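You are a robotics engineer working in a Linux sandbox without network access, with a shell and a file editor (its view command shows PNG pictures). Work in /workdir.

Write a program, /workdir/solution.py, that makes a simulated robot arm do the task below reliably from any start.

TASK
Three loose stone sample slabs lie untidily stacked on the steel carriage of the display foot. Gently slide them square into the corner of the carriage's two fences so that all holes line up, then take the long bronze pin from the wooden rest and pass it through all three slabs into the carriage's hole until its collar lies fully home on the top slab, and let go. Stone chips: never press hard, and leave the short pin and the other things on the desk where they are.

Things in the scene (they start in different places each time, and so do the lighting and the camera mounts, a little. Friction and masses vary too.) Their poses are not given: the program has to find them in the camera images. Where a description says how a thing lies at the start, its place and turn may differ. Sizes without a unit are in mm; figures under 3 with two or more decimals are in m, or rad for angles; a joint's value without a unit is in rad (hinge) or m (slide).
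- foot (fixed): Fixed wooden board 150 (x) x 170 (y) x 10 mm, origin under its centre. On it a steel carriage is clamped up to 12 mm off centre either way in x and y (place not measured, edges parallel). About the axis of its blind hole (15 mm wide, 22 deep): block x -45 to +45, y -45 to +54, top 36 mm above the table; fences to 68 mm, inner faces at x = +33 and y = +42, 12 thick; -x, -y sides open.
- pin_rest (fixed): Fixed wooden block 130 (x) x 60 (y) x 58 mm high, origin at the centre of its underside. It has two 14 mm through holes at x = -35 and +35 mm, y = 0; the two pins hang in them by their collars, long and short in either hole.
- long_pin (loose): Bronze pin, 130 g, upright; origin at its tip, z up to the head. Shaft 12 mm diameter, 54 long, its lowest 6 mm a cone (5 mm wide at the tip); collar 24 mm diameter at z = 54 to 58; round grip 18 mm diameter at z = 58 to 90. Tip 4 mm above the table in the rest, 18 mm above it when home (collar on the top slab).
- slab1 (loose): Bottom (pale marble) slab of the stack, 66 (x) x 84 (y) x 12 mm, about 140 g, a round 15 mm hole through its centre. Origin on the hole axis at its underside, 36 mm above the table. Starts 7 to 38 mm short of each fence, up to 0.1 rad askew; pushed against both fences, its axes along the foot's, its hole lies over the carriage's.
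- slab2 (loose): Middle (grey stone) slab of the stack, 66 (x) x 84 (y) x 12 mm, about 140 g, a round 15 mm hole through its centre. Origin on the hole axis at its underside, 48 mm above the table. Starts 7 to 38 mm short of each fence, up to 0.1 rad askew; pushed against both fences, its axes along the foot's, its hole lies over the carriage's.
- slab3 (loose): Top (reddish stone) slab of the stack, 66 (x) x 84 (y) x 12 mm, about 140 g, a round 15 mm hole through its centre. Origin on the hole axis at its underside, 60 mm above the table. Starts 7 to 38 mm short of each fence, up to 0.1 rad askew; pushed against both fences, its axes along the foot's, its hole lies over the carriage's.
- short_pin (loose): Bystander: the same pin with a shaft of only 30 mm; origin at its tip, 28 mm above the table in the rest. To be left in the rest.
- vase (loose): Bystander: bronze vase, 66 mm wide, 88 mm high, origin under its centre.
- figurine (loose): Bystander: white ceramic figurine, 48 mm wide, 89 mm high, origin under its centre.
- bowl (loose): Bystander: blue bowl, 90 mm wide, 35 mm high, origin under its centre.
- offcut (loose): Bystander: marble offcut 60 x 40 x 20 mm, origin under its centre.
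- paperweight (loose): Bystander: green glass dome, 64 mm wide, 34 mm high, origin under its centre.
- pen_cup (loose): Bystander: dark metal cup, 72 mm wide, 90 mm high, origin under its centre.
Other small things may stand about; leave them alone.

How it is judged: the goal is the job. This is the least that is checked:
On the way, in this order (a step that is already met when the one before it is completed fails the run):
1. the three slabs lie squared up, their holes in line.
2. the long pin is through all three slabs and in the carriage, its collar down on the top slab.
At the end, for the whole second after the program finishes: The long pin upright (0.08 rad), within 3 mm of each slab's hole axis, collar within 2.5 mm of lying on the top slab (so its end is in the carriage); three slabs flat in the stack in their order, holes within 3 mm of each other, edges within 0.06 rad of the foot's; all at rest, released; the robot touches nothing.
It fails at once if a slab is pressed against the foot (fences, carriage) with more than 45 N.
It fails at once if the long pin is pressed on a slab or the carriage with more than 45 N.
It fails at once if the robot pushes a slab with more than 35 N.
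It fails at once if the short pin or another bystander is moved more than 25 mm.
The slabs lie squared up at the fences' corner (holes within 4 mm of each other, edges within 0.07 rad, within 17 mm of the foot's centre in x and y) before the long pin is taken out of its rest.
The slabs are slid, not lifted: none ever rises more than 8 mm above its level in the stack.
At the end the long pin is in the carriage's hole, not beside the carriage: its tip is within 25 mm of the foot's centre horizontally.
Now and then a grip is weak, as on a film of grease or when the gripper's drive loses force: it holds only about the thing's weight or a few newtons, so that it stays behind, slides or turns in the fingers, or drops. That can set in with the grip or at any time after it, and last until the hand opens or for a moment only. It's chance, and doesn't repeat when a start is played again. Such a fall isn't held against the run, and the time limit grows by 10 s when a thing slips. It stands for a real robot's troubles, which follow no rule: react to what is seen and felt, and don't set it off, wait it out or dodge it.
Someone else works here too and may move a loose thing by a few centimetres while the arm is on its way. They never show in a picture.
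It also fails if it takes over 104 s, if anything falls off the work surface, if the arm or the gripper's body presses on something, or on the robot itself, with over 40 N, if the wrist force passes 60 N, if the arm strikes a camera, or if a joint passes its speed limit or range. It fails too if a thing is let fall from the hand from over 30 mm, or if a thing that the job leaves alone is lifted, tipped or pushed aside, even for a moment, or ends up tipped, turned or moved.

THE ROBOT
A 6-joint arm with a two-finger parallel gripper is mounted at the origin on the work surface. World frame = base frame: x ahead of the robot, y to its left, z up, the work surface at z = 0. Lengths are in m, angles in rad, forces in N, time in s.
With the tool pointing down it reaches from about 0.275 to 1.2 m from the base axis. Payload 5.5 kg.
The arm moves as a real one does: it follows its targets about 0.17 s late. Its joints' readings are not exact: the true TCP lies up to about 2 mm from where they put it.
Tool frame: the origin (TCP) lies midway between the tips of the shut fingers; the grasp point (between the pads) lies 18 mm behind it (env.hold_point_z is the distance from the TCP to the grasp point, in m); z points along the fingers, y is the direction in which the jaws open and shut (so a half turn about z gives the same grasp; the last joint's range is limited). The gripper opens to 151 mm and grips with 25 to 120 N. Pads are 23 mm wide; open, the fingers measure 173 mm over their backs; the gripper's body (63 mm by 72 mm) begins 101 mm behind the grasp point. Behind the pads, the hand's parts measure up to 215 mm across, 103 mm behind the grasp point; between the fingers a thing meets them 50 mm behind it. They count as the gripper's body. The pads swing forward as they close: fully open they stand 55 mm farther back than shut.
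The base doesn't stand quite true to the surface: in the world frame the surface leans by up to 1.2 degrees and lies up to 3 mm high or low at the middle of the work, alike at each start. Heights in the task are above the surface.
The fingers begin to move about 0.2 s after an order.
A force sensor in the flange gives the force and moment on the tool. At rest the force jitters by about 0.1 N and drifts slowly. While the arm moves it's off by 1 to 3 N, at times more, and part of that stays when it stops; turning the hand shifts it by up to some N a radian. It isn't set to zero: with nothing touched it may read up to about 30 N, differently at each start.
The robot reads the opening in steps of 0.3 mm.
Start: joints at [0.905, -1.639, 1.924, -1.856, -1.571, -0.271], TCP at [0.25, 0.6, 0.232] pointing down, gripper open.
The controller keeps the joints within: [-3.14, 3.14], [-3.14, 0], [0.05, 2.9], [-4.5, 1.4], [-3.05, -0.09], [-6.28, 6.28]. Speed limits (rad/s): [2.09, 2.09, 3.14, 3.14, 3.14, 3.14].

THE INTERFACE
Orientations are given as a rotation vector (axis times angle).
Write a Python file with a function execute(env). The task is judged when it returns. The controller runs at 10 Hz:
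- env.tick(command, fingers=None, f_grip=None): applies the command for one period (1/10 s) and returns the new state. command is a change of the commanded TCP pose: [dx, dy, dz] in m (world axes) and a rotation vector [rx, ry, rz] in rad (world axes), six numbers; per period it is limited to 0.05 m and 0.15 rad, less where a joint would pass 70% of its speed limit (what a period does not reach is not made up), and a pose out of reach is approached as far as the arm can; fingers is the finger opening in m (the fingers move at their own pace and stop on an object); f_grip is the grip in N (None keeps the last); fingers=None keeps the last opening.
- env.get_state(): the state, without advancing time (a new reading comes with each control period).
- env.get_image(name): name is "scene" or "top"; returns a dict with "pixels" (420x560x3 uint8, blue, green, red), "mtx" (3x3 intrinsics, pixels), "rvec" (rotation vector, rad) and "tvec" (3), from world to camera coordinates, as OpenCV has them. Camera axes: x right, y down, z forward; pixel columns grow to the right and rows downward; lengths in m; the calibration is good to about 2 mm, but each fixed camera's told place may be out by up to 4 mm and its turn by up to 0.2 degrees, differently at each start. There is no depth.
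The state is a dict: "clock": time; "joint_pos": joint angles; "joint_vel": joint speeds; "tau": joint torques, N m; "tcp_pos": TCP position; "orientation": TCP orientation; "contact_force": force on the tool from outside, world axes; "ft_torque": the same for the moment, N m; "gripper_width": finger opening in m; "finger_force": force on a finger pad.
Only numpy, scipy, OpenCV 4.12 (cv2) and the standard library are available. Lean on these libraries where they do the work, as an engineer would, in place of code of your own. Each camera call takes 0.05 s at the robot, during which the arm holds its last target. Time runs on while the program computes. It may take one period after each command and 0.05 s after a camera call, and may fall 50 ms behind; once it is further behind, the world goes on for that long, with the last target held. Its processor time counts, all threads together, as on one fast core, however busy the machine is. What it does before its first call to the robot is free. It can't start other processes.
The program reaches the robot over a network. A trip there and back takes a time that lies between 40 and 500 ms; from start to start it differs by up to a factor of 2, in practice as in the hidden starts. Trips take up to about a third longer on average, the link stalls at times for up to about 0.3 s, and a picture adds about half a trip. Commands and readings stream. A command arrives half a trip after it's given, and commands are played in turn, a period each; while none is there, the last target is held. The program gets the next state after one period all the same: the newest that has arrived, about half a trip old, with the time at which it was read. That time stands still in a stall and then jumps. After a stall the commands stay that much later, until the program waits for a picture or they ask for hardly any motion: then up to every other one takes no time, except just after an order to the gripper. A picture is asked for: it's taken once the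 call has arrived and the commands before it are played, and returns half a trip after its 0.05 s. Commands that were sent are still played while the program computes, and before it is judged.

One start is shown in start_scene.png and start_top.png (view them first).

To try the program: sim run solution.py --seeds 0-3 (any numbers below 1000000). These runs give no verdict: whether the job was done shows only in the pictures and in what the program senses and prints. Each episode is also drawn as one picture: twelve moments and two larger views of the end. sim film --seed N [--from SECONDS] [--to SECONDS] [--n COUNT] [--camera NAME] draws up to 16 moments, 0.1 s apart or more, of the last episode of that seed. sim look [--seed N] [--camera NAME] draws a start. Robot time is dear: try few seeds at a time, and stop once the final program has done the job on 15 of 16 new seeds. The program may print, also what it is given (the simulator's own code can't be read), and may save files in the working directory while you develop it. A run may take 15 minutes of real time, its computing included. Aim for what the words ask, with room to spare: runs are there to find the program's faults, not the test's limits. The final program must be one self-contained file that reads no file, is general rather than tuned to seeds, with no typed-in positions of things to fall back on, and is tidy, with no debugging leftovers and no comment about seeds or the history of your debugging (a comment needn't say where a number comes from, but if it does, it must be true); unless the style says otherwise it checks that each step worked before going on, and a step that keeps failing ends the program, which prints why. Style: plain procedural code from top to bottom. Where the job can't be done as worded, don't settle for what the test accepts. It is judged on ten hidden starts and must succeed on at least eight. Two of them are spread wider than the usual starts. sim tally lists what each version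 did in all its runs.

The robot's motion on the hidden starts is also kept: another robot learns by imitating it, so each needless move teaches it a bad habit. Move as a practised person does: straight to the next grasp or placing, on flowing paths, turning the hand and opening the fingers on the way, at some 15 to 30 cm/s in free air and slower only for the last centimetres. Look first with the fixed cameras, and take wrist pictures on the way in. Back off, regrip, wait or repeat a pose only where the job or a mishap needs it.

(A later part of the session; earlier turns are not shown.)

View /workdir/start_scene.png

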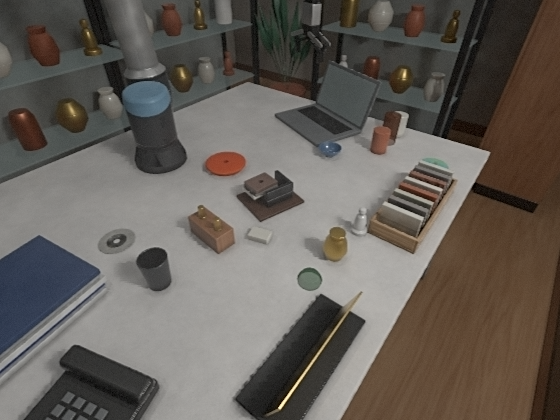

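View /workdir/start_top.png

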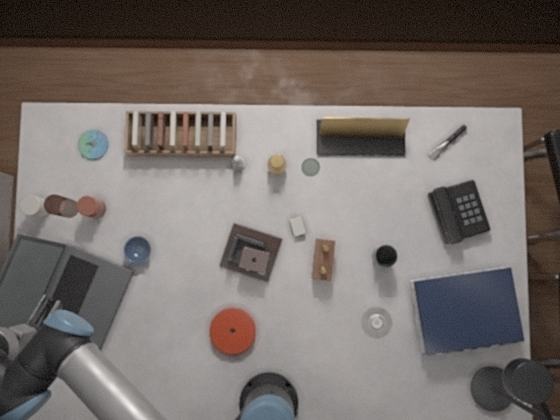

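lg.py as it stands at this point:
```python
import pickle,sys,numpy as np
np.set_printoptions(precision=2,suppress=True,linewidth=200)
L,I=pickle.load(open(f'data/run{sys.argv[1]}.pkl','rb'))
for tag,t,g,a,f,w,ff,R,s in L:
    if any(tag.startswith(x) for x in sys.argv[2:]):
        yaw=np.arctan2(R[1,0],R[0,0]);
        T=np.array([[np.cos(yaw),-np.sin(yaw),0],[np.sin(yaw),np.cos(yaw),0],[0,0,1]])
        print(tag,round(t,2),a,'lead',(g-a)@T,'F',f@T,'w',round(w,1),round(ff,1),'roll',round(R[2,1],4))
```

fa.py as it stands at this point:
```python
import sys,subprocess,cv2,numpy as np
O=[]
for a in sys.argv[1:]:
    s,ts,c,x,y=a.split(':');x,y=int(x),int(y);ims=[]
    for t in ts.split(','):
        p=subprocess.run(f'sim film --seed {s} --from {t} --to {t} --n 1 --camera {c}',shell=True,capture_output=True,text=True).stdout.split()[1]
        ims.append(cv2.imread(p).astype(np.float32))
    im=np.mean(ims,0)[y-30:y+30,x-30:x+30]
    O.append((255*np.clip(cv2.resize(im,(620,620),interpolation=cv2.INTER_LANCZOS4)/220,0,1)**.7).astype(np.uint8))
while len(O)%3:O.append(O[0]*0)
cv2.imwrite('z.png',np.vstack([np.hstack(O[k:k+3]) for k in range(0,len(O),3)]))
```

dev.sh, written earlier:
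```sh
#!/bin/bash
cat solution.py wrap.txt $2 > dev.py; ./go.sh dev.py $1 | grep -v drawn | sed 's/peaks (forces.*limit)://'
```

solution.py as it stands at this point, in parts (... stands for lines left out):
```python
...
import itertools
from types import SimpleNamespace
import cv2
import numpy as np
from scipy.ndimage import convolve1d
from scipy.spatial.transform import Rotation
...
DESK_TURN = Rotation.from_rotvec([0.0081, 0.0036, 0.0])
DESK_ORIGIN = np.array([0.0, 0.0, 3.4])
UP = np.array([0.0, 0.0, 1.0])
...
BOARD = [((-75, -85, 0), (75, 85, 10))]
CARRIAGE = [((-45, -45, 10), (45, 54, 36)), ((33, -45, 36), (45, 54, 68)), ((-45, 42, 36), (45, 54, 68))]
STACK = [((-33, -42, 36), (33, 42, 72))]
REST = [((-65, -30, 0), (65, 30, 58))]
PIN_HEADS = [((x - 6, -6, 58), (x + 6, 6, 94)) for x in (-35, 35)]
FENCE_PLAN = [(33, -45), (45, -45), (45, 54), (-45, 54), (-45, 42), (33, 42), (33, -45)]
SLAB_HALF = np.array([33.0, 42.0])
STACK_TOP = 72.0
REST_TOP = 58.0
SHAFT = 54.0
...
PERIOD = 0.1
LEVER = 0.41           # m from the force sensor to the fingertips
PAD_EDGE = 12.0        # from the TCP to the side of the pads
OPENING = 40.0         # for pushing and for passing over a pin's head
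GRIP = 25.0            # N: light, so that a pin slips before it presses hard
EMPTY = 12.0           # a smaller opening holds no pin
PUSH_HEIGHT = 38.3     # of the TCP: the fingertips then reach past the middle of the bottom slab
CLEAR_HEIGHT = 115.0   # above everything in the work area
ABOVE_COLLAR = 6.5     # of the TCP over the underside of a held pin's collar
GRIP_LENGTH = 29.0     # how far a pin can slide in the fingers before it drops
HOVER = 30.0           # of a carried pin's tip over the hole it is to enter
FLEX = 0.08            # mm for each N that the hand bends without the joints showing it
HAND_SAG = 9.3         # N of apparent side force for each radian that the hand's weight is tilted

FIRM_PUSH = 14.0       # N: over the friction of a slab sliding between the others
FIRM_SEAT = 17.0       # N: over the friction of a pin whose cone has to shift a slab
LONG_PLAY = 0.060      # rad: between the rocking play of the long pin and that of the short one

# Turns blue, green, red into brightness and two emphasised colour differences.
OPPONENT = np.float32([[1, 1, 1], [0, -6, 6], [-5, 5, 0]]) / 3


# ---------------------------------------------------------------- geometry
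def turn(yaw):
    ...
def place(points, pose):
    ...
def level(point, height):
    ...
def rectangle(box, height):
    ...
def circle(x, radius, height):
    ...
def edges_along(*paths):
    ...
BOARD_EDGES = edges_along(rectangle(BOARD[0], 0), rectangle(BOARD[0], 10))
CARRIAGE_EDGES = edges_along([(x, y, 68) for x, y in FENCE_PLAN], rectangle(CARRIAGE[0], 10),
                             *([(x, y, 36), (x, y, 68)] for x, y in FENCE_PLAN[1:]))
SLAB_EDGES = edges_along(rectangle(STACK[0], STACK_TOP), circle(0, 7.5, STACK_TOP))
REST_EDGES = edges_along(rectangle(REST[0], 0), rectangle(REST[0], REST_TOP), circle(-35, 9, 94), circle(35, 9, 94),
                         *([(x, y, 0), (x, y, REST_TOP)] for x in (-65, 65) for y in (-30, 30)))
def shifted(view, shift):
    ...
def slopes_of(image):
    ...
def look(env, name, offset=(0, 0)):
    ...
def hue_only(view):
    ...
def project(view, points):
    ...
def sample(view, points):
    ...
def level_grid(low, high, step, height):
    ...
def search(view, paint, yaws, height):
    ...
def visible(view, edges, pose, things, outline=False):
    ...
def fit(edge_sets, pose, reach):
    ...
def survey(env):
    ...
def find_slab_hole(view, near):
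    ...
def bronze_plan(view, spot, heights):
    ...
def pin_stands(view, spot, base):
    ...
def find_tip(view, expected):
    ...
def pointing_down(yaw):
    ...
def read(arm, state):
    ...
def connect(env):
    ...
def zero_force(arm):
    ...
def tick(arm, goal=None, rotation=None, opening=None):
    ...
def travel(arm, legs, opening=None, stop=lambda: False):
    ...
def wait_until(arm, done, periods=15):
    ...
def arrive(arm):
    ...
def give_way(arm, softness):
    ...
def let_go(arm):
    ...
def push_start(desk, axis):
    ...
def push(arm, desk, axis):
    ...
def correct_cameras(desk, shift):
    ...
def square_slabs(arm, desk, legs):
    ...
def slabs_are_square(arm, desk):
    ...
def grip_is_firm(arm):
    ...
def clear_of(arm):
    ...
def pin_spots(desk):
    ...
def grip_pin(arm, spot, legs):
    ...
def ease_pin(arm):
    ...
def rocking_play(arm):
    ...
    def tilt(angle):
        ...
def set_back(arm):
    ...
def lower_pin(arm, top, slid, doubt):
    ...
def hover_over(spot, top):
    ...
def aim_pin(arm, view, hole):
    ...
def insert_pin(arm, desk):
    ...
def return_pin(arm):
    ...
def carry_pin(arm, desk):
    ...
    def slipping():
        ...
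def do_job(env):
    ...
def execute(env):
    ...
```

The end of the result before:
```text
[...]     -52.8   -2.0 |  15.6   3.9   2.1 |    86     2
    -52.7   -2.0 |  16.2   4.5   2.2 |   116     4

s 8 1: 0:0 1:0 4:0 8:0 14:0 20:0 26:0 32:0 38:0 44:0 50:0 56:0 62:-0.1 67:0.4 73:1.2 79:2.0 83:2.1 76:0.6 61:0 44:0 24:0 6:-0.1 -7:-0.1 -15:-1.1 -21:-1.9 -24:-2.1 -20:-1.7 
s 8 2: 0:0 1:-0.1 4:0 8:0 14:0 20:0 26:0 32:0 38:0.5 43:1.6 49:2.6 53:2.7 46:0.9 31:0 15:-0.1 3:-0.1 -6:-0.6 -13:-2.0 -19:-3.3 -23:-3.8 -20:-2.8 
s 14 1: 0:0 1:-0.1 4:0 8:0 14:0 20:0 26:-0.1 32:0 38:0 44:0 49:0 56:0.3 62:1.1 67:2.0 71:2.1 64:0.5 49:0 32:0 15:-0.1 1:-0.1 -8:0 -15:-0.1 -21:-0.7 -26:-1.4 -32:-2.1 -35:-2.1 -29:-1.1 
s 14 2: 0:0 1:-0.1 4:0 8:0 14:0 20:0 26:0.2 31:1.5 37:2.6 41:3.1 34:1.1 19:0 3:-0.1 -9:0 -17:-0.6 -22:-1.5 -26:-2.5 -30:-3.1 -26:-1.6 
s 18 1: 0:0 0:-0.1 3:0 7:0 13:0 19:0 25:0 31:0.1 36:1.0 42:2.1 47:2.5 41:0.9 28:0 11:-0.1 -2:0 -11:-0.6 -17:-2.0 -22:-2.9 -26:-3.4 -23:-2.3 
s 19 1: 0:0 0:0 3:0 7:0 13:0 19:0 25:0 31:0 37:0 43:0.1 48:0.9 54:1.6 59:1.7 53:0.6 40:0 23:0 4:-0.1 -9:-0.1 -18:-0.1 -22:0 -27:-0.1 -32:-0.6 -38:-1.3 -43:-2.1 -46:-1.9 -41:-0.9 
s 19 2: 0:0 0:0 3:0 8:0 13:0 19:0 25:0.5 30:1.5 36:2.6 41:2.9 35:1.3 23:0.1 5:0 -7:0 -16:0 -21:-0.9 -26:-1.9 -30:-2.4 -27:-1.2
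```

```bash
cd /workdir && python3 lg.py 18 ease wait set_back let_go | awk '$2>19 && $2<27' | cut -c1-110; python3 fa.py 8:48:scene:264:256 14:44.5:scene:331:205 14:48:top:253:209; sed -n '/^def push_start/,$p' solution.py
```

View /workdir/z.png

```text
wait_until 24.08 [ 630.97 -126.42   66.99] lead [-0.03 -0.14 -2.49] F [ 0.02 -0.04 -0.51] w 40.0 0.0 roll -0.0
wait_until 24.18 [ 630.97 -126.47   65.41] lead [ 0.02 -0.13 -0.91] F [ 0.04 -0.03 -0.05] w 40.0 0.0 roll -0.0
wait_until 24.38 [ 631.07 -126.53   64.62] lead [ 0.05 -0.01 -0.12] F [-0.02  0.02 -0.11] w 40.0 0.0 roll -0.0
wait_until 24.48 [ 631.07 -126.49   64.51] lead [ 0.01 -0.02 -0.01] F [-0.02  0.01 -0.02] w 40.0 0.0 roll -0.0
wait_until 24.58 [ 631.12 -126.53   64.55] lead [ 0.03  0.03 -0.05] F [-0.01  0.01 -0.2 ] w 29.8 0.0 roll 0.00
wait_until 24.68 [ 630.82 -126.49   64.46] lead [ 0.09 -0.26  0.04] F [ 0.19  9.45 12.43] w 16.6 24.1 roll -0.
ease_pin 24.78 [ 630.79 -126.41   64.58] lead [ 0.01 -0.31  1.32] F [0.02 7.42 8.52] w 16.6 24.2 roll -0.0006
ease_pin 24.88 [ 630.7  -126.34   64.49] lead [-0.02 -0.1   1.41] F [-0.2   4.54  1.96] w 16.3 25.1 roll -0.00
ease_pin 24.98 [ 630.65 -126.36   64.8 ] lead [0.   0.05 1.1 ] F [-0.05  2.53 -0.56] w 17.7 3.9 roll -0.0009
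set_back 25.08 [ 630.6  -126.33   65.32] lead [-0.01 -0.01 -0.52] F [-0.05  2.04 -0.64] w 17.7 3.2 roll -0.000
let_go 25.18 [ 630.53 -126.32   65.53] lead [-0.01 -0.08 -0.73] F [-0.08  1.63 -0.2 ] w 17.7 3.0 roll -0.0005
wait_until 25.28 [ 630.45 -126.33   65.21] lead [ 0.03 -0.15 -0.41] F [-0.04  1.48  0.29] w 17.7 3.0 roll -0.0
wait_until 25.38 [ 630.44 -126.3    64.91] lead [ 0.01 -0.17 -0.11] F [-0.03  1.28  0.03] w 17.7 3.0 roll -0.0
wait_until 25.48 [ 630.6  -126.31   64.85] lead [-0.04 -0.02 -0.05] F [-0.01 -0.01 -0.06] w 28.2 0.0 roll -0.0
wait_until 26.18 [ 631.04 -126.45   64.52] lead [-0.02 -0.06 -0.02] F [ 0.01  0.02 -0.19] w 40.0 0.0 roll -0.0
wait_until 26.28 [ 631.05 -126.47   64.47] lead [-0.01 -0.05  0.03] F [-0.01 -0.01  0.12] w 40.0 0.0 roll -0.0
wait_until 26.38 [ 631.1  -126.5    64.49] lead [0.01 0.01 0.01] F [-0.02  0.02 -0.08] w 29.8 0.0 roll -0.0
wait_until 26.48 [ 630.83 -126.45   64.5 ] lead [ 0.04 -0.27 -0.  ] F [ 0.22  9.02 12.14] w 16.6 24.1 roll -0.
ease_pin 26.58 [ 630.8  -126.45   64.53] lead [ 0.05 -0.29  1.37] F [-0.01  7.09  8.54] w 16.6 24.2 roll -0.00
ease_pin 26.68 [ 630.81 -126.41   64.61] lead [0.01 0.01 1.29] F [-0.05  5.92  5.96] w 16.6 24.4 roll -0.0005
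ease_pin 26.78 [ 630.7  -126.36   64.88] lead [-0.01  0.14  1.02] F [-0.16  1.54 -2.05] w 16.3 24.8 roll -0.00
ease_pin 26.88 [ 630.6  -126.36   65.24] lead [0.02 0.11 0.66] F [ 0.04  0.91 -1.81] w 16.3 24.8 roll -0.0008
ease_pin 26.98 [ 630.52 -126.33   65.51] lead [0.01 0.04 0.39] F [-0.01  0.3  -1.62] w 16.3 24.8 roll -0.0006
def push_start(desk, axis):
    """Where the fingers come down for the push along the foot's x (0) or y (1): behind all three slabs."""
    slab = (desk.slab - desk.hole) @ turn(desk.hole[2])
    gap = max(min(12 - slab[axis], 38), -slab[axis]) + 9
    behind = -(SLAB_HALF[axis] + PAD_EDGE + gap)
    return place([behind, min(slab[1], 0), PUSH_HEIGHT] if axis == 0 else [-2, behind, PUSH_HEIGHT], desk.hole)


def push(arm, desk, axis):
    """Slides the stack against a fence; returns how far beyond the expected place it stopped.

    The arm is stiff and hears late, so near the fence the command keeps only a short lead
    over the last known position: that bounds the force. The hand gives way sideways and
    upward, since the pads' friction would otherwise lock the slabs askew.
    """
    axes = turn(desk.hole[2])
    ahead, yielding = axes[:, axis], np.array([axes[:, 1 - axis], UP])
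    expected = desk.hole @ ahead - SLAB_HALF[axis] - PAD_EDGE
    give, pressing, settled = np.zeros(2), 0, []
    for _ in range(220):
        remaining, load = expected - arm.at @ ahead, -arm.force @ ahead
        pressing = pressing + 1 if load > (6 if pressing else 9) else 0
        aside, upward = yielding @ arm.force + [0.33 * load if pressing else 0, 0]
        settled = settled + [remaining] if load > FIRM_PUSH and abs(aside) < 1.5 else []
        if (len(settled) > 4 and settled[-5] - remaining < 0.15 and upward < 4) or pressing > 100:
            print("push", axis, round(remaining, 1), arm.force @ axes, give, pressing)  # DEV
            tick(arm, arm.goal + ahead * ((arm.at - arm.goal) @ ahead - 1.5))
            return -remaining - FLEX * load
        if remaining < -28:
            break
        lead = 1.8 + 0.04 * max(0, load) + 0.45 * max(0, remaining - 8)
        step = 0.02 * (FIRM_PUSH + 3 - load) if pressing else np.clip(lead - (arm.goal - arm.at) @ ahead, 0, 5)
        given = np.clip(give + [0.025 * aside, 0.01 * upward], [-10, 0], [10, 3.5]) if load > 1 else give
        tick(arm, arm.goal + step * ahead + (given - give) @ yielding)
        give = given
    raise RuntimeError("the slabs did not come to rest against a fence")


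def correct_cameras(desk, shift):
    """Moves what is known by sight alone by a shift that was found by touch."""
    desk.rest, desk.camera_error = desk.rest + shift, desk.camera_error + shift
    desk.offsets = {name: offset - shift for name, offset in desk.offsets.items()}


def square_slabs(arm, desk, legs):
    """Pushes the stack to each fence in turn, the two fingers spread along its face to hold it square.

    Takes the legs that lead clear of the last job, and returns those that lead clear of this one.
    """
    axes = turn(desk.hole[2])
    yaw = (desk.hole[2] + np.pi / 2) % np.pi - np.pi / 2
    travel(arm, legs + [(level(push_start(desk, 0), CLEAR_HEIGHT), 280, pointing_down(yaw))], OPENING)
    seen = find_slab_hole(look(arm.env, "scene", desk.offsets["scene"]), desk.slab)
    legs = []
    if seen is not None and np.linalg.norm((seen - desk.slab)[:2]) > 6:
        desk.slab = level(seen, desk.slab[2])
        legs = [(level(push_start(desk, 0), CLEAR_HEIGHT), 150)]

    for axis in (0, 1):
        travel(arm, legs + [(push_start(desk, axis), 120)])
        wait_until(arm, lambda: arm.at[2] < PUSH_HEIGHT + 4)
        zero_force(arm)
        shift = axes[:, axis] * push(arm, desk, axis)
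        desk.hole, desk.slab = desk.hole + shift, desk.slab + shift
        correct_cameras(desk, shift)
        back = arm.goal - 7 * axes[:, axis]
        legs = [(back, 50), (level(back, 88), 130),
                (level(push_start(desk, 1), 88), 150, pointing_down(yaw + np.pi / 2))]
    desk.slab = desk.hole
    return [(back, 50), (level(back, CLEAR_HEIGHT), 170)]


def slabs_are_square(arm, desk):
    """Whether the top slab is seen where it was felt to stop, as nearly as the cameras can tell."""
    square = True
    for name in ("scene", "top"):
        seen = find_slab_hole(look(arm.env, name, desk.offsets[name]), desk.hole)
        if seen is None:
            continue
        miss = level(desk.hole - seen, 0)
        if np.linalg.norm(miss) < 4:
            return True
        if np.linalg.norm(miss + desk.camera_error) < 9:
            # The slab's hole is a surer mark than the fences, which were then misjudged.
            correct_cameras(desk, miss)
            return True
        square, desk.slab = False, level(seen, desk.hole[2])
    return square


# ---------------------------------------------------------------- the pins

def grip_is_firm(arm):
    return arm.squeeze > 0.6 * GRIP and arm.width > EMPTY


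def clear_of(arm):
    return [(level(arm.goal, max(arm.goal[2], CLEAR_HEIGHT + 5)), 150)]


def pin_spots(desk):
    return place([(-35, 0, 0), (35, 0, 0)], desk.rest)


def grip_pin(arm, spot, legs):
    """Comes down over a pin in the rest, unless already there, and closes on it."""
    way_in = legs + [(level(spot, CLEAR_HEIGHT), 250)] if np.linalg.norm((arm.goal - spot)[:2]) > 5 else []
    travel(arm, way_in + [(level(spot, REST_TOP + ABOVE_COLLAR), 100)])
    arrive(arm)
    zero_force(arm)
    tick(arm, opening=EMPTY - 4)
    return wait_until(arm, lambda: grip_is_firm(arm), 14)


def ease_pin(arm):
    """Eases the gripped pin's collar just off the rest and its shaft off the hole's wall."""
    tick(arm, arm.goal + 1.4 * UP)
    for count in range(25):
        if not grip_is_firm(arm):
            break
        if count >= 3 and np.linalg.norm(arm.force[:2]) < 0.6:
            return True
        tick(arm, arm.goal + give_way(arm, 0.045))
    return False


def rocking_play(arm):
    """The angle through which the held pin swings about its hole's mouth, felt no further than needed.

    Infinite if that is more than a long pin's; None if the grip failed meanwhile.
    """
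    upright, origin = arm.rotation, arm.goal
    hinge = upright.apply([1, 0, 0])
    pivot = level(origin, REST_TOP + 10)

    def tilt(angle):
        swing = Rotation.from_rotvec(angle * hinge)
        tick(arm, pivot + swing.apply(origin - pivot), swing * upright)

    angle, play, firm = 0.0, 0.0, True
    for way in (1, -1):
        limit = min(LONG_PLAY - 0.005, LONG_PLAY - play)
        for _ in range(60):
            reached = way * (arm.turned * upright.inv()).as_rotvec() @ hinge
            load = -way * arm.force @ np.cross(UP, hinge) - HAND_SAG * reached
            firm = firm and grip_is_firm(arm)
            if load > 0.75 or reached > limit - 0.002 or not firm:
                break
            angle = way * min(way * angle + (0.02 if way * angle < 0 else 0.006), limit, max(reached, 0) + 0.025)
            tilt(angle)
        print("rock", way, round(reached, 3), round(load, 2), firm, round(play + reached - (load - 0.75) / 160, 3))  # DEV
        play += reached - (load - 0.75) / 160 if load > 0.75 else np.inf
        if play > LONG_PLAY or not firm:
            break
    for share in (0.6, 0.25, 0.0):
        tilt(share * angle)
    return play if firm else None


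def set_back(arm):
    """Leaves a pin that was only eased up where it was."""
    tick(arm, level(arm.goal, REST_TOP + ABOVE_COLLAR + 0.3))
    let_go(arm)


def lower_pin(arm, top, slid, doubt):
    """Passes the held pin into the hole under it until it bears.

    The pin hangs lower in the fingers than it was gripped by slid, and perhaps by as much as doubt more.
    Returns the collar's height over the hole's top, and over what distance the pin rubbed before it stopped.
    """
    zero_force(arm)
    allowed, rubbing = 20.0, []
    for _ in range(300):
        gap, load = arm.at[2] - ABOVE_COLLAR - slid - top, arm.force[2]
        rubbing = rubbing + [gap] if load > 5 else []
        stalled = load > FIRM_SEAT and (len(rubbing) > 5 or load > FIRM_SEAT + 8)
        if (rubbing and gap < 0.8) or stalled or arm.width < EMPTY or gap + slid < -1.5:
            break
        if not grip_is_firm(arm):
            doubt = GRIP_LENGTH
        # When the cone meets a rim, the hand slows and follows it sideways, or the pin would tilt and bind.
        aside = np.linalg.norm(arm.force[:2])
        allowed = 1.0 if rubbing else min(1.3 * allowed, 1.5 if aside > 1 else 20)
        entering = 3.0 + 0.6 * max(0, gap - doubt - SHAFT, SHAFT - 7 - gap)
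        seating = 1.0 + 0.45 * max(0, gap - doubt - 2.5)
        lead = min(allowed, entering, seating, 6 if gap < SHAFT else 20)
        height = np.clip(arm.at[2] - lead, arm.goal[2] - 6, np.inf if rubbing else arm.goal[2])
        if len(rubbing) > 1:
            height = arm.goal[2] - 0.013 * (FIRM_SEAT + 4 - load)
        tick(arm, level(arm.goal + give_way(arm, 0.13), height))
    print("lowered", round(gap, 2), rubbing[:1], arm.force, arm.width, arm.squeeze)  # DEV
    tick(arm, level(arm.goal, arm.at[2] + 0.1))
    return gap, max(rubbing, default=gap) - gap


def hover_over(spot, top):
    return level(spot, top + ABOVE_COLLAR + SHAFT + HOVER)


def aim_pin(arm, view, hole):
    """Brings the tip of the hovering pin over the hole; returns how far it has slid, and the doubt about that."""
    tip = arm.goal - (ABOVE_COLLAR + SHAFT) * UP
    error = find_tip(view, tip)
    if error is None:
        return 0.0, GRIP_LENGTH
    across = np.cross(UP, view["eye"] - tip)
    across /= np.linalg.norm(across)
    miss = (tip + error - hole) @ across
    print("miss", round(miss, 1))  # DEV
    # The pads centre the pin between them: it can only be out along their width.
    pad_width = arm.rotation.apply([1, 0, 0])
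    if abs(miss) > 3.5 and abs(pad_width @ across) > 0.4:
        travel(arm, [(arm.goal - pad_width * (miss - 2 * np.sign(miss)) / (pad_width @ across), 40)])
    drop = -error[2]
    return (max(0.0, drop - 4), 6.0) if drop > 2.5 else (0.0, 0.0)


def insert_pin(arm, desk):
    """From the hover over the stack, passes the pin home; False if the way is not clear and it is still held."""
    for _ in range(2):
        arrive(arm)
        view = look(arm.env, "scene", desk.offsets["scene"])
        seen = find_slab_hole(view, desk.hole)
        if seen is not None and np.linalg.norm((seen - desk.hole)[:2]) > 7:
            desk.slab = level(seen, desk.hole[2])
            break
        slid, doubt = aim_pin(arm, view, level(desk.hole, 0) if seen is None else seen)
        gap, rubbed = lower_pin(arm, STACK_TOP, slid, doubt)
        # Once the whole cone is in the carriage, a sudden stop can only be the collar's.
        if gap < 1.5 or (gap < 7 and rubbed < 2) or arm.width < EMPTY:
            return True
        print("The pin bore on something early; drawing it out to look.")
        if not travel(arm, [(hover_over(arm.goal, STACK_TOP), 80)], stop=lambda: arm.width < EMPTY):
            return True
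    return False


def return_pin(arm):
    gap, _ = lower_pin(arm, REST_TOP, 0.0, GRIP_LENGTH)
    if gap > GRIP_LENGTH and arm.width > EMPTY:
        raise RuntimeError("the pin does not go back into the rest")
    let_go(arm)


def carry_pin(arm, desk):
    """Takes the held pin to the stack, or back into the rest if that goes wrong, and lets go.

    False if the slabs turned out not to be square.
    """
    spot = arm.goal

    def slipping():
        over_rest = np.linalg.norm((arm.goal - spot)[:2]) < 2
        return arm.width < EMPTY or (over_rest and not grip_is_firm(arm))

    way = [(hover_over(spot, STACK_TOP + 12), 130), (hover_over(desk.hole, STACK_TOP), 220)]
    if not travel(arm, way, stop=slipping):
        print("The grip failed on the way.")
        return_pin(arm)
        return True
    if insert_pin(arm, desk):
        let_go(arm)
        return True
    print("The holes are not in line; taking the pin back.")
    travel(arm, [(hover_over(spot, STACK_TOP), 220)])
    arrive(arm)
    return_pin(arm)
    return False


def do_job(env):
    arm = connect(env)
    desk = survey(env)
    square, known_long, side, legs = False, False, None, []

    for _ in range(7):
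        if not square:
            legs = square_slabs(arm, desk, legs)
            if side is None:
                side = np.linalg.norm(pin_spots(desk) - arm.goal, axis=1).argmin()
            travel(arm, legs + [(level(pin_spots(desk)[side], CLEAR_HEIGHT), 250)])
            square, legs = slabs_are_square(arm, desk), []
            if not square:
                print("The slabs are not square.")
                continue

        held = grip_pin(arm, pin_spots(desk)[side], legs) and ease_pin(arm)
        print("centred", (arm.goal - pin_spots(desk)[side]) @ turn(desk.hole[2]))  # DEV
        if held and not known_long:
            play = rocking_play(arm)
            held = play is not None
            known_long = held and play <= LONG_PLAY
        if not (held and known_long):
            print("That is the short pin." if held else "No firm grip.")
            set_back(arm)
            side, legs = 1 - side if held else side, clear_of(arm)
            continue

        square, legs = carry_pin(arm, desk), []
        print("moved", (arm.goal - desk.hole) @ turn(desk.hole[2]))  # DEV
        travel(arm, [(level(arm.goal, max(arm.goal[2], 150)), 150)])
        view = look(env, "scene", desk.offsets["scene"])
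        if pin_stands(view, level(desk.hole, 0), STACK_TOP):
            print("The slabs are pinned.")
            return
        if not pin_stands(view, pin_spots(desk)[side], REST_TOP):
            look(env, "top")  # DEV
            raise RuntimeError("the pin is neither home nor in the rest")
    raise RuntimeError("too many tries")


def execute(env):
    try:
        do_job(env)
    except RuntimeError as reason:
        print("Stopped:", reason)
```

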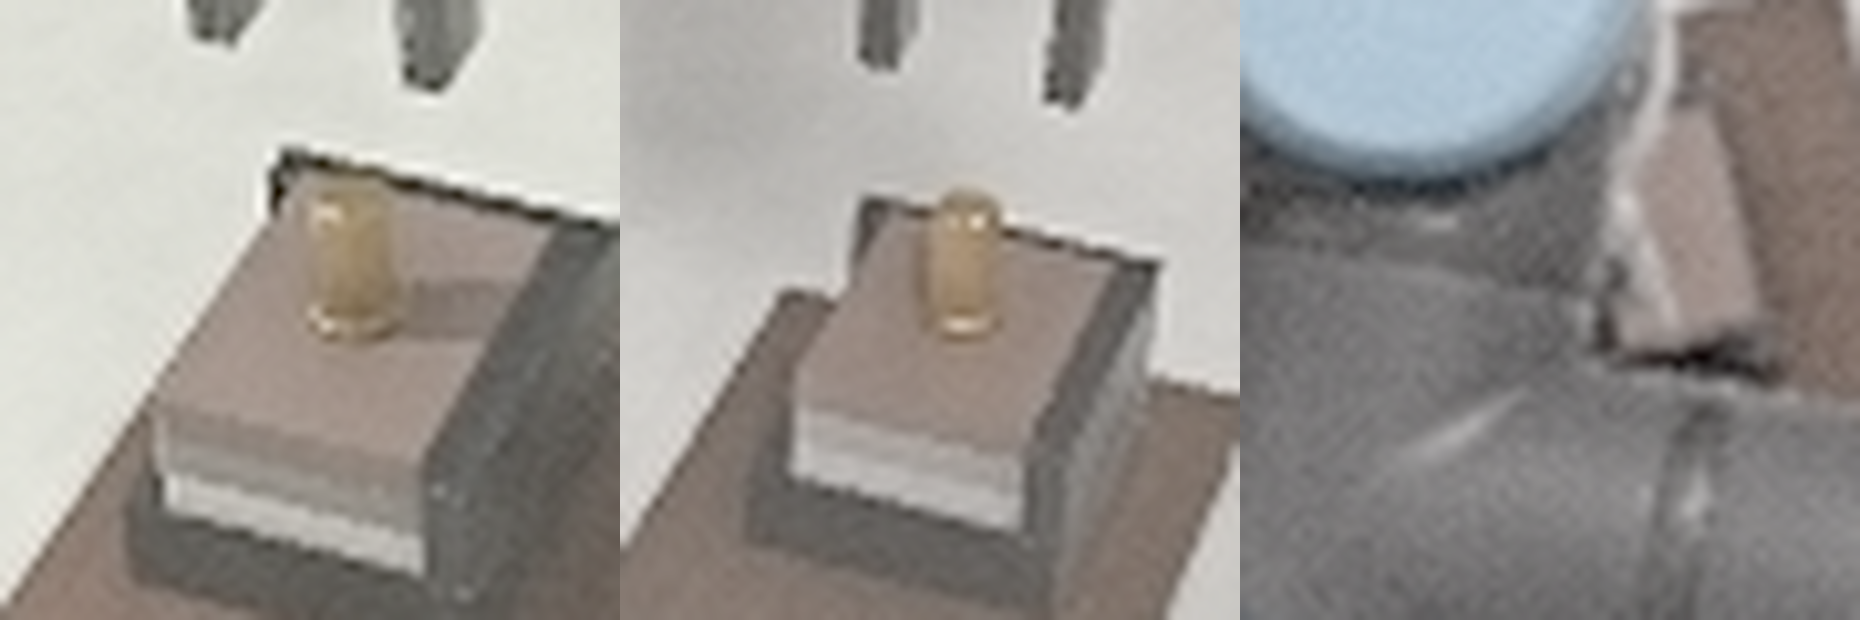

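```bash
cd /workdir && cp solution.py sol_dev.py && python3 - <<'P'
s=''.join(l for l in open('solution.py') if '# DEV' not in l)
def rep(a,b):
    global s
    assert s.count(a)==1,a
    s=s.replace(a,b)
rep('''    over the last known position: that bounds the force. The hand gives way sideways and
    upward, since the pads' friction would otherwise lock the slabs askew.
''','''    over the last known position: that bounds the force. Once it presses, the force is steered
    instead. A slab that lies askew would be locked by friction, so the hand gives way upward
    and leans toward the other fence, which rolls the slab flat.
''')
rep('''        aside, upward = yielding @ arm.force + [0.33 * load if pressing else 0, 0]''','''        aside, upward = yielding @ arm.force + [LEAN * load if pressing else 0, 0]''')
rep("FIRM_SEAT =","LEAN = 0.33            # share of a firm push that goes toward the other fence\nFIRM_SEAT =")
rep("LONG_PLAY = ","TOUCH = 0.75           # N: a rocked pin has met its hole's wall\nROCK_STIFFNESS = 160   # N for each radian that it is rocked further\nLONG_PLAY = ") if s.count("LONG_PLAY = ")==1 else 1/0
rep("if load > 0.75 or","if load > TOUCH or")
rep("play += reached - (load - 0.75) / 160 if load > 0.75 else np.inf","play += reached - (load - TOUCH) / ROCK_STIFFNESS if load > TOUCH else np.inf")
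rep('''"""The angle through which the held pin swings about its hole's mouth, felt no further than needed.''','''"""The angle through which the held pin swings in its hole, felt no further than needed.''')
rep("    pivot = level(origin, REST_TOP + 10)\n","    pivot = level(origin, REST_TOP + 10)  # above the hole's mouth, so that only the tip meets the wall\n")
rep("limit = min(LONG_PLAY - 0.005, LONG_PLAY - play)","limit = LONG_PLAY - max(play, 0.005)")
rep('''        height = np.clip(arm.at[2] - lead, arm.goal[2] - 6, np.inf if rubbing else arm.goal[2])
        if len(rubbing) > 1:
            height = arm.goal[2] - 0.013 * (FIRM_SEAT + 4 - load)
''','''        if len(rubbing) > 1:
            height = arm.goal[2] - 0.013 * (FIRM_SEAT + 4 - load)
        else:
            height = np.clip(arm.at[2] - lead, arm.goal[2] - 6, np.inf if rubbing else arm.goal[2])
''')
rep('''        # Once the whole cone is in''','''        print(f"The pin stopped with its collar reckoned {gap:.1f} mm above the top slab.")
        # Once the whole cone is in''')
rep('print("The pin bore on something early; drawing it out to look.")','print("That is too early; drawing it out to look.")')
open('solution.py','w').write(s)
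P
sed -n 1,55p solution.py; awk 'length>120' solution.py; python3 -m pyflakes solution.py 2>&1 | head
cat > f1.txt <<'P'

_tr=travel;_n=[0]
def travel(arm,legs,opening=None,stop=lambda:False):
    if _s._getframe(1).f_code.co_name=='carry_pin' and _n[0]==0:
        _n[0]=1;c=[0];tick(arm,opening=22)
        for _ in range(3):tick(arm)
        def st():
            c[0]+=1
            if c[0]==6: arm.env.tick(np.zeros(6),0.008,GRIP)
            return c[0]>6 and arm.width<EMPTY
        return _tr(arm,legs,None,st)
    return _tr(arm,legs,opening,stop)
P
cat > f2.txt <<'P'

_ip=insert_pin;_n=[0]
def insert_pin(arm,desk):
    _n[0]+=1
    if _n[0]==1: arrive(arm);return False
    return _ip(arm,desk)
P
cat > f3.txt <<'P'

_gf=grip_is_firm;_n=[0]
def grip_is_firm(arm):
    if _s._getframe(1).f_code.co_name=='slipping' and _n[0]==0 and arm.at[2]>75:
        _n[0]=1;return False
    return _gf(arm)
P
./dev.sh 20 f1.txt; ./dev.sh 21 f2.txt; ./dev.sh 22 f3.txt
```

```text
"""Squares three slabs against the carriage's fences and pins them with the long pin.

Lengths are in mm and in the desk's frame (z = 0 on its surface) unless said otherwise.
A pose is (x, y, yaw). The two pins look alike in the rest, so they are told apart by
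touch: a long shaft can be rocked only half as far in its hole as a short one.
"""
import itertools
from types import SimpleNamespace

import cv2
import numpy as np
from scipy.ndimage import convolve1d
from scipy.spatial.transform import Rotation

# The desk's lean and height in the robot's base frame: a calibration, measured by touch.
DESK_TURN = Rotation.from_rotvec([0.0081, 0.0036, 0.0])
DESK_ORIGIN = np.array([0.0, 0.0, 3.4])
UP = np.array([0.0, 0.0, 1.0])

# Shapes, as lists of boxes (low corner, high corner) in their own frames.
BOARD = [((-75, -85, 0), (75, 85, 10))]
CARRIAGE = [((-45, -45, 10), (45, 54, 36)), ((33, -45, 36), (45, 54, 68)), ((-45, 42, 36), (45, 54, 68))]
STACK = [((-33, -42, 36), (33, 42, 72))]
REST = [((-65, -30, 0), (65, 30, 58))]
PIN_HEADS = [((x - 6, -6, 58), (x + 6, 6, 94)) for x in (-35, 35)]
FENCE_PLAN = [(33, -45), (45, -45), (45, 54), (-45, 54), (-45, 42), (33, 42), (33, -45)]
SLAB_HALF = np.array([33.0, 42.0])
STACK_TOP = 72.0
REST_TOP = 58.0
SHAFT = 54.0

# The hand.
PERIOD = 0.1
LEVER = 0.41           # m from the force sensor to the fingertips
PAD_EDGE = 12.0        # from the TCP to the side of the pads
OPENING = 40.0         # for pushing and for passing over a pin's head
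GRIP = 25.0            # N: light, so that a pin slips before it presses hard
EMPTY = 12.0           # a smaller opening holds no pin
PUSH_HEIGHT = 38.3     # of the TCP: the fingertips then reach past the middle of the bottom slab
CLEAR_HEIGHT = 115.0   # above everything in the work area
ABOVE_COLLAR = 6.5     # of the TCP over the underside of a held pin's collar
GRIP_LENGTH = 29.0     # how far a pin can slide in the fingers before it drops
HOVER = 30.0           # of a carried pin's tip over the hole it is to enter
FLEX = 0.08            # mm for each N that the hand bends without the joints showing it
HAND_SAG = 9.3         # N of apparent side force for each radian that the hand's weight is tilted

FIRM_PUSH = 14.0       # N: over the friction of a slab sliding between the others
LEAN = 0.33            # share of a firm push that goes toward the other fence
FIRM_SEAT = 17.0       # N: over the friction of a pin whose cone has to shift a slab
TOUCH = 0.75           # N: a rocked pin has met its hole's wall
ROCK_STIFFNESS = 160   # N for each radian that it is rocked further
LONG_PLAY = 0.060      # rad: between the rocking play of the long pin and that of the short one

# Turns blue, green, red into brightness and two emphasised colour differences.
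OPPONENT = np.float32([[1, 1, 1], [0, -6, 6], [-5, 5, 0]]) / 3
seed 20: ran (52.43 s, 0.42 s of it while the program computed)
   {'wrist_N': 20.56, 'joint_speed': 0.44}
  printed:
    That is the short pin.
    No firm grip.
    The grip failed on the way.
    The pin stopped with its collar reckoned 0.1 mm above the top slab.
    The slabs are pinned.
1 run

seed 21: ran (93.33 s, 0.43 s of it while the program computed)
   {'wrist_N': 23.06, 'joint_speed': 0.43}
  printed:
    That is the short pin.
    The holes are not in line; taking the pin back.
    The pin stopped with its collar reckoned 0.1 mm above the top slab.
    The slabs are pinned.
1 run

seed 22: ran (51.48 s, 0.42 s of it while the program computed)
   {'wrist_N': 22.49, 'joint_speed': 0.46}
  printed:
    The grip failed on the way.
    The pin stopped with its collar reckoned 0.2 mm above the top slab.
    The slabs are pinned.
1 run
```

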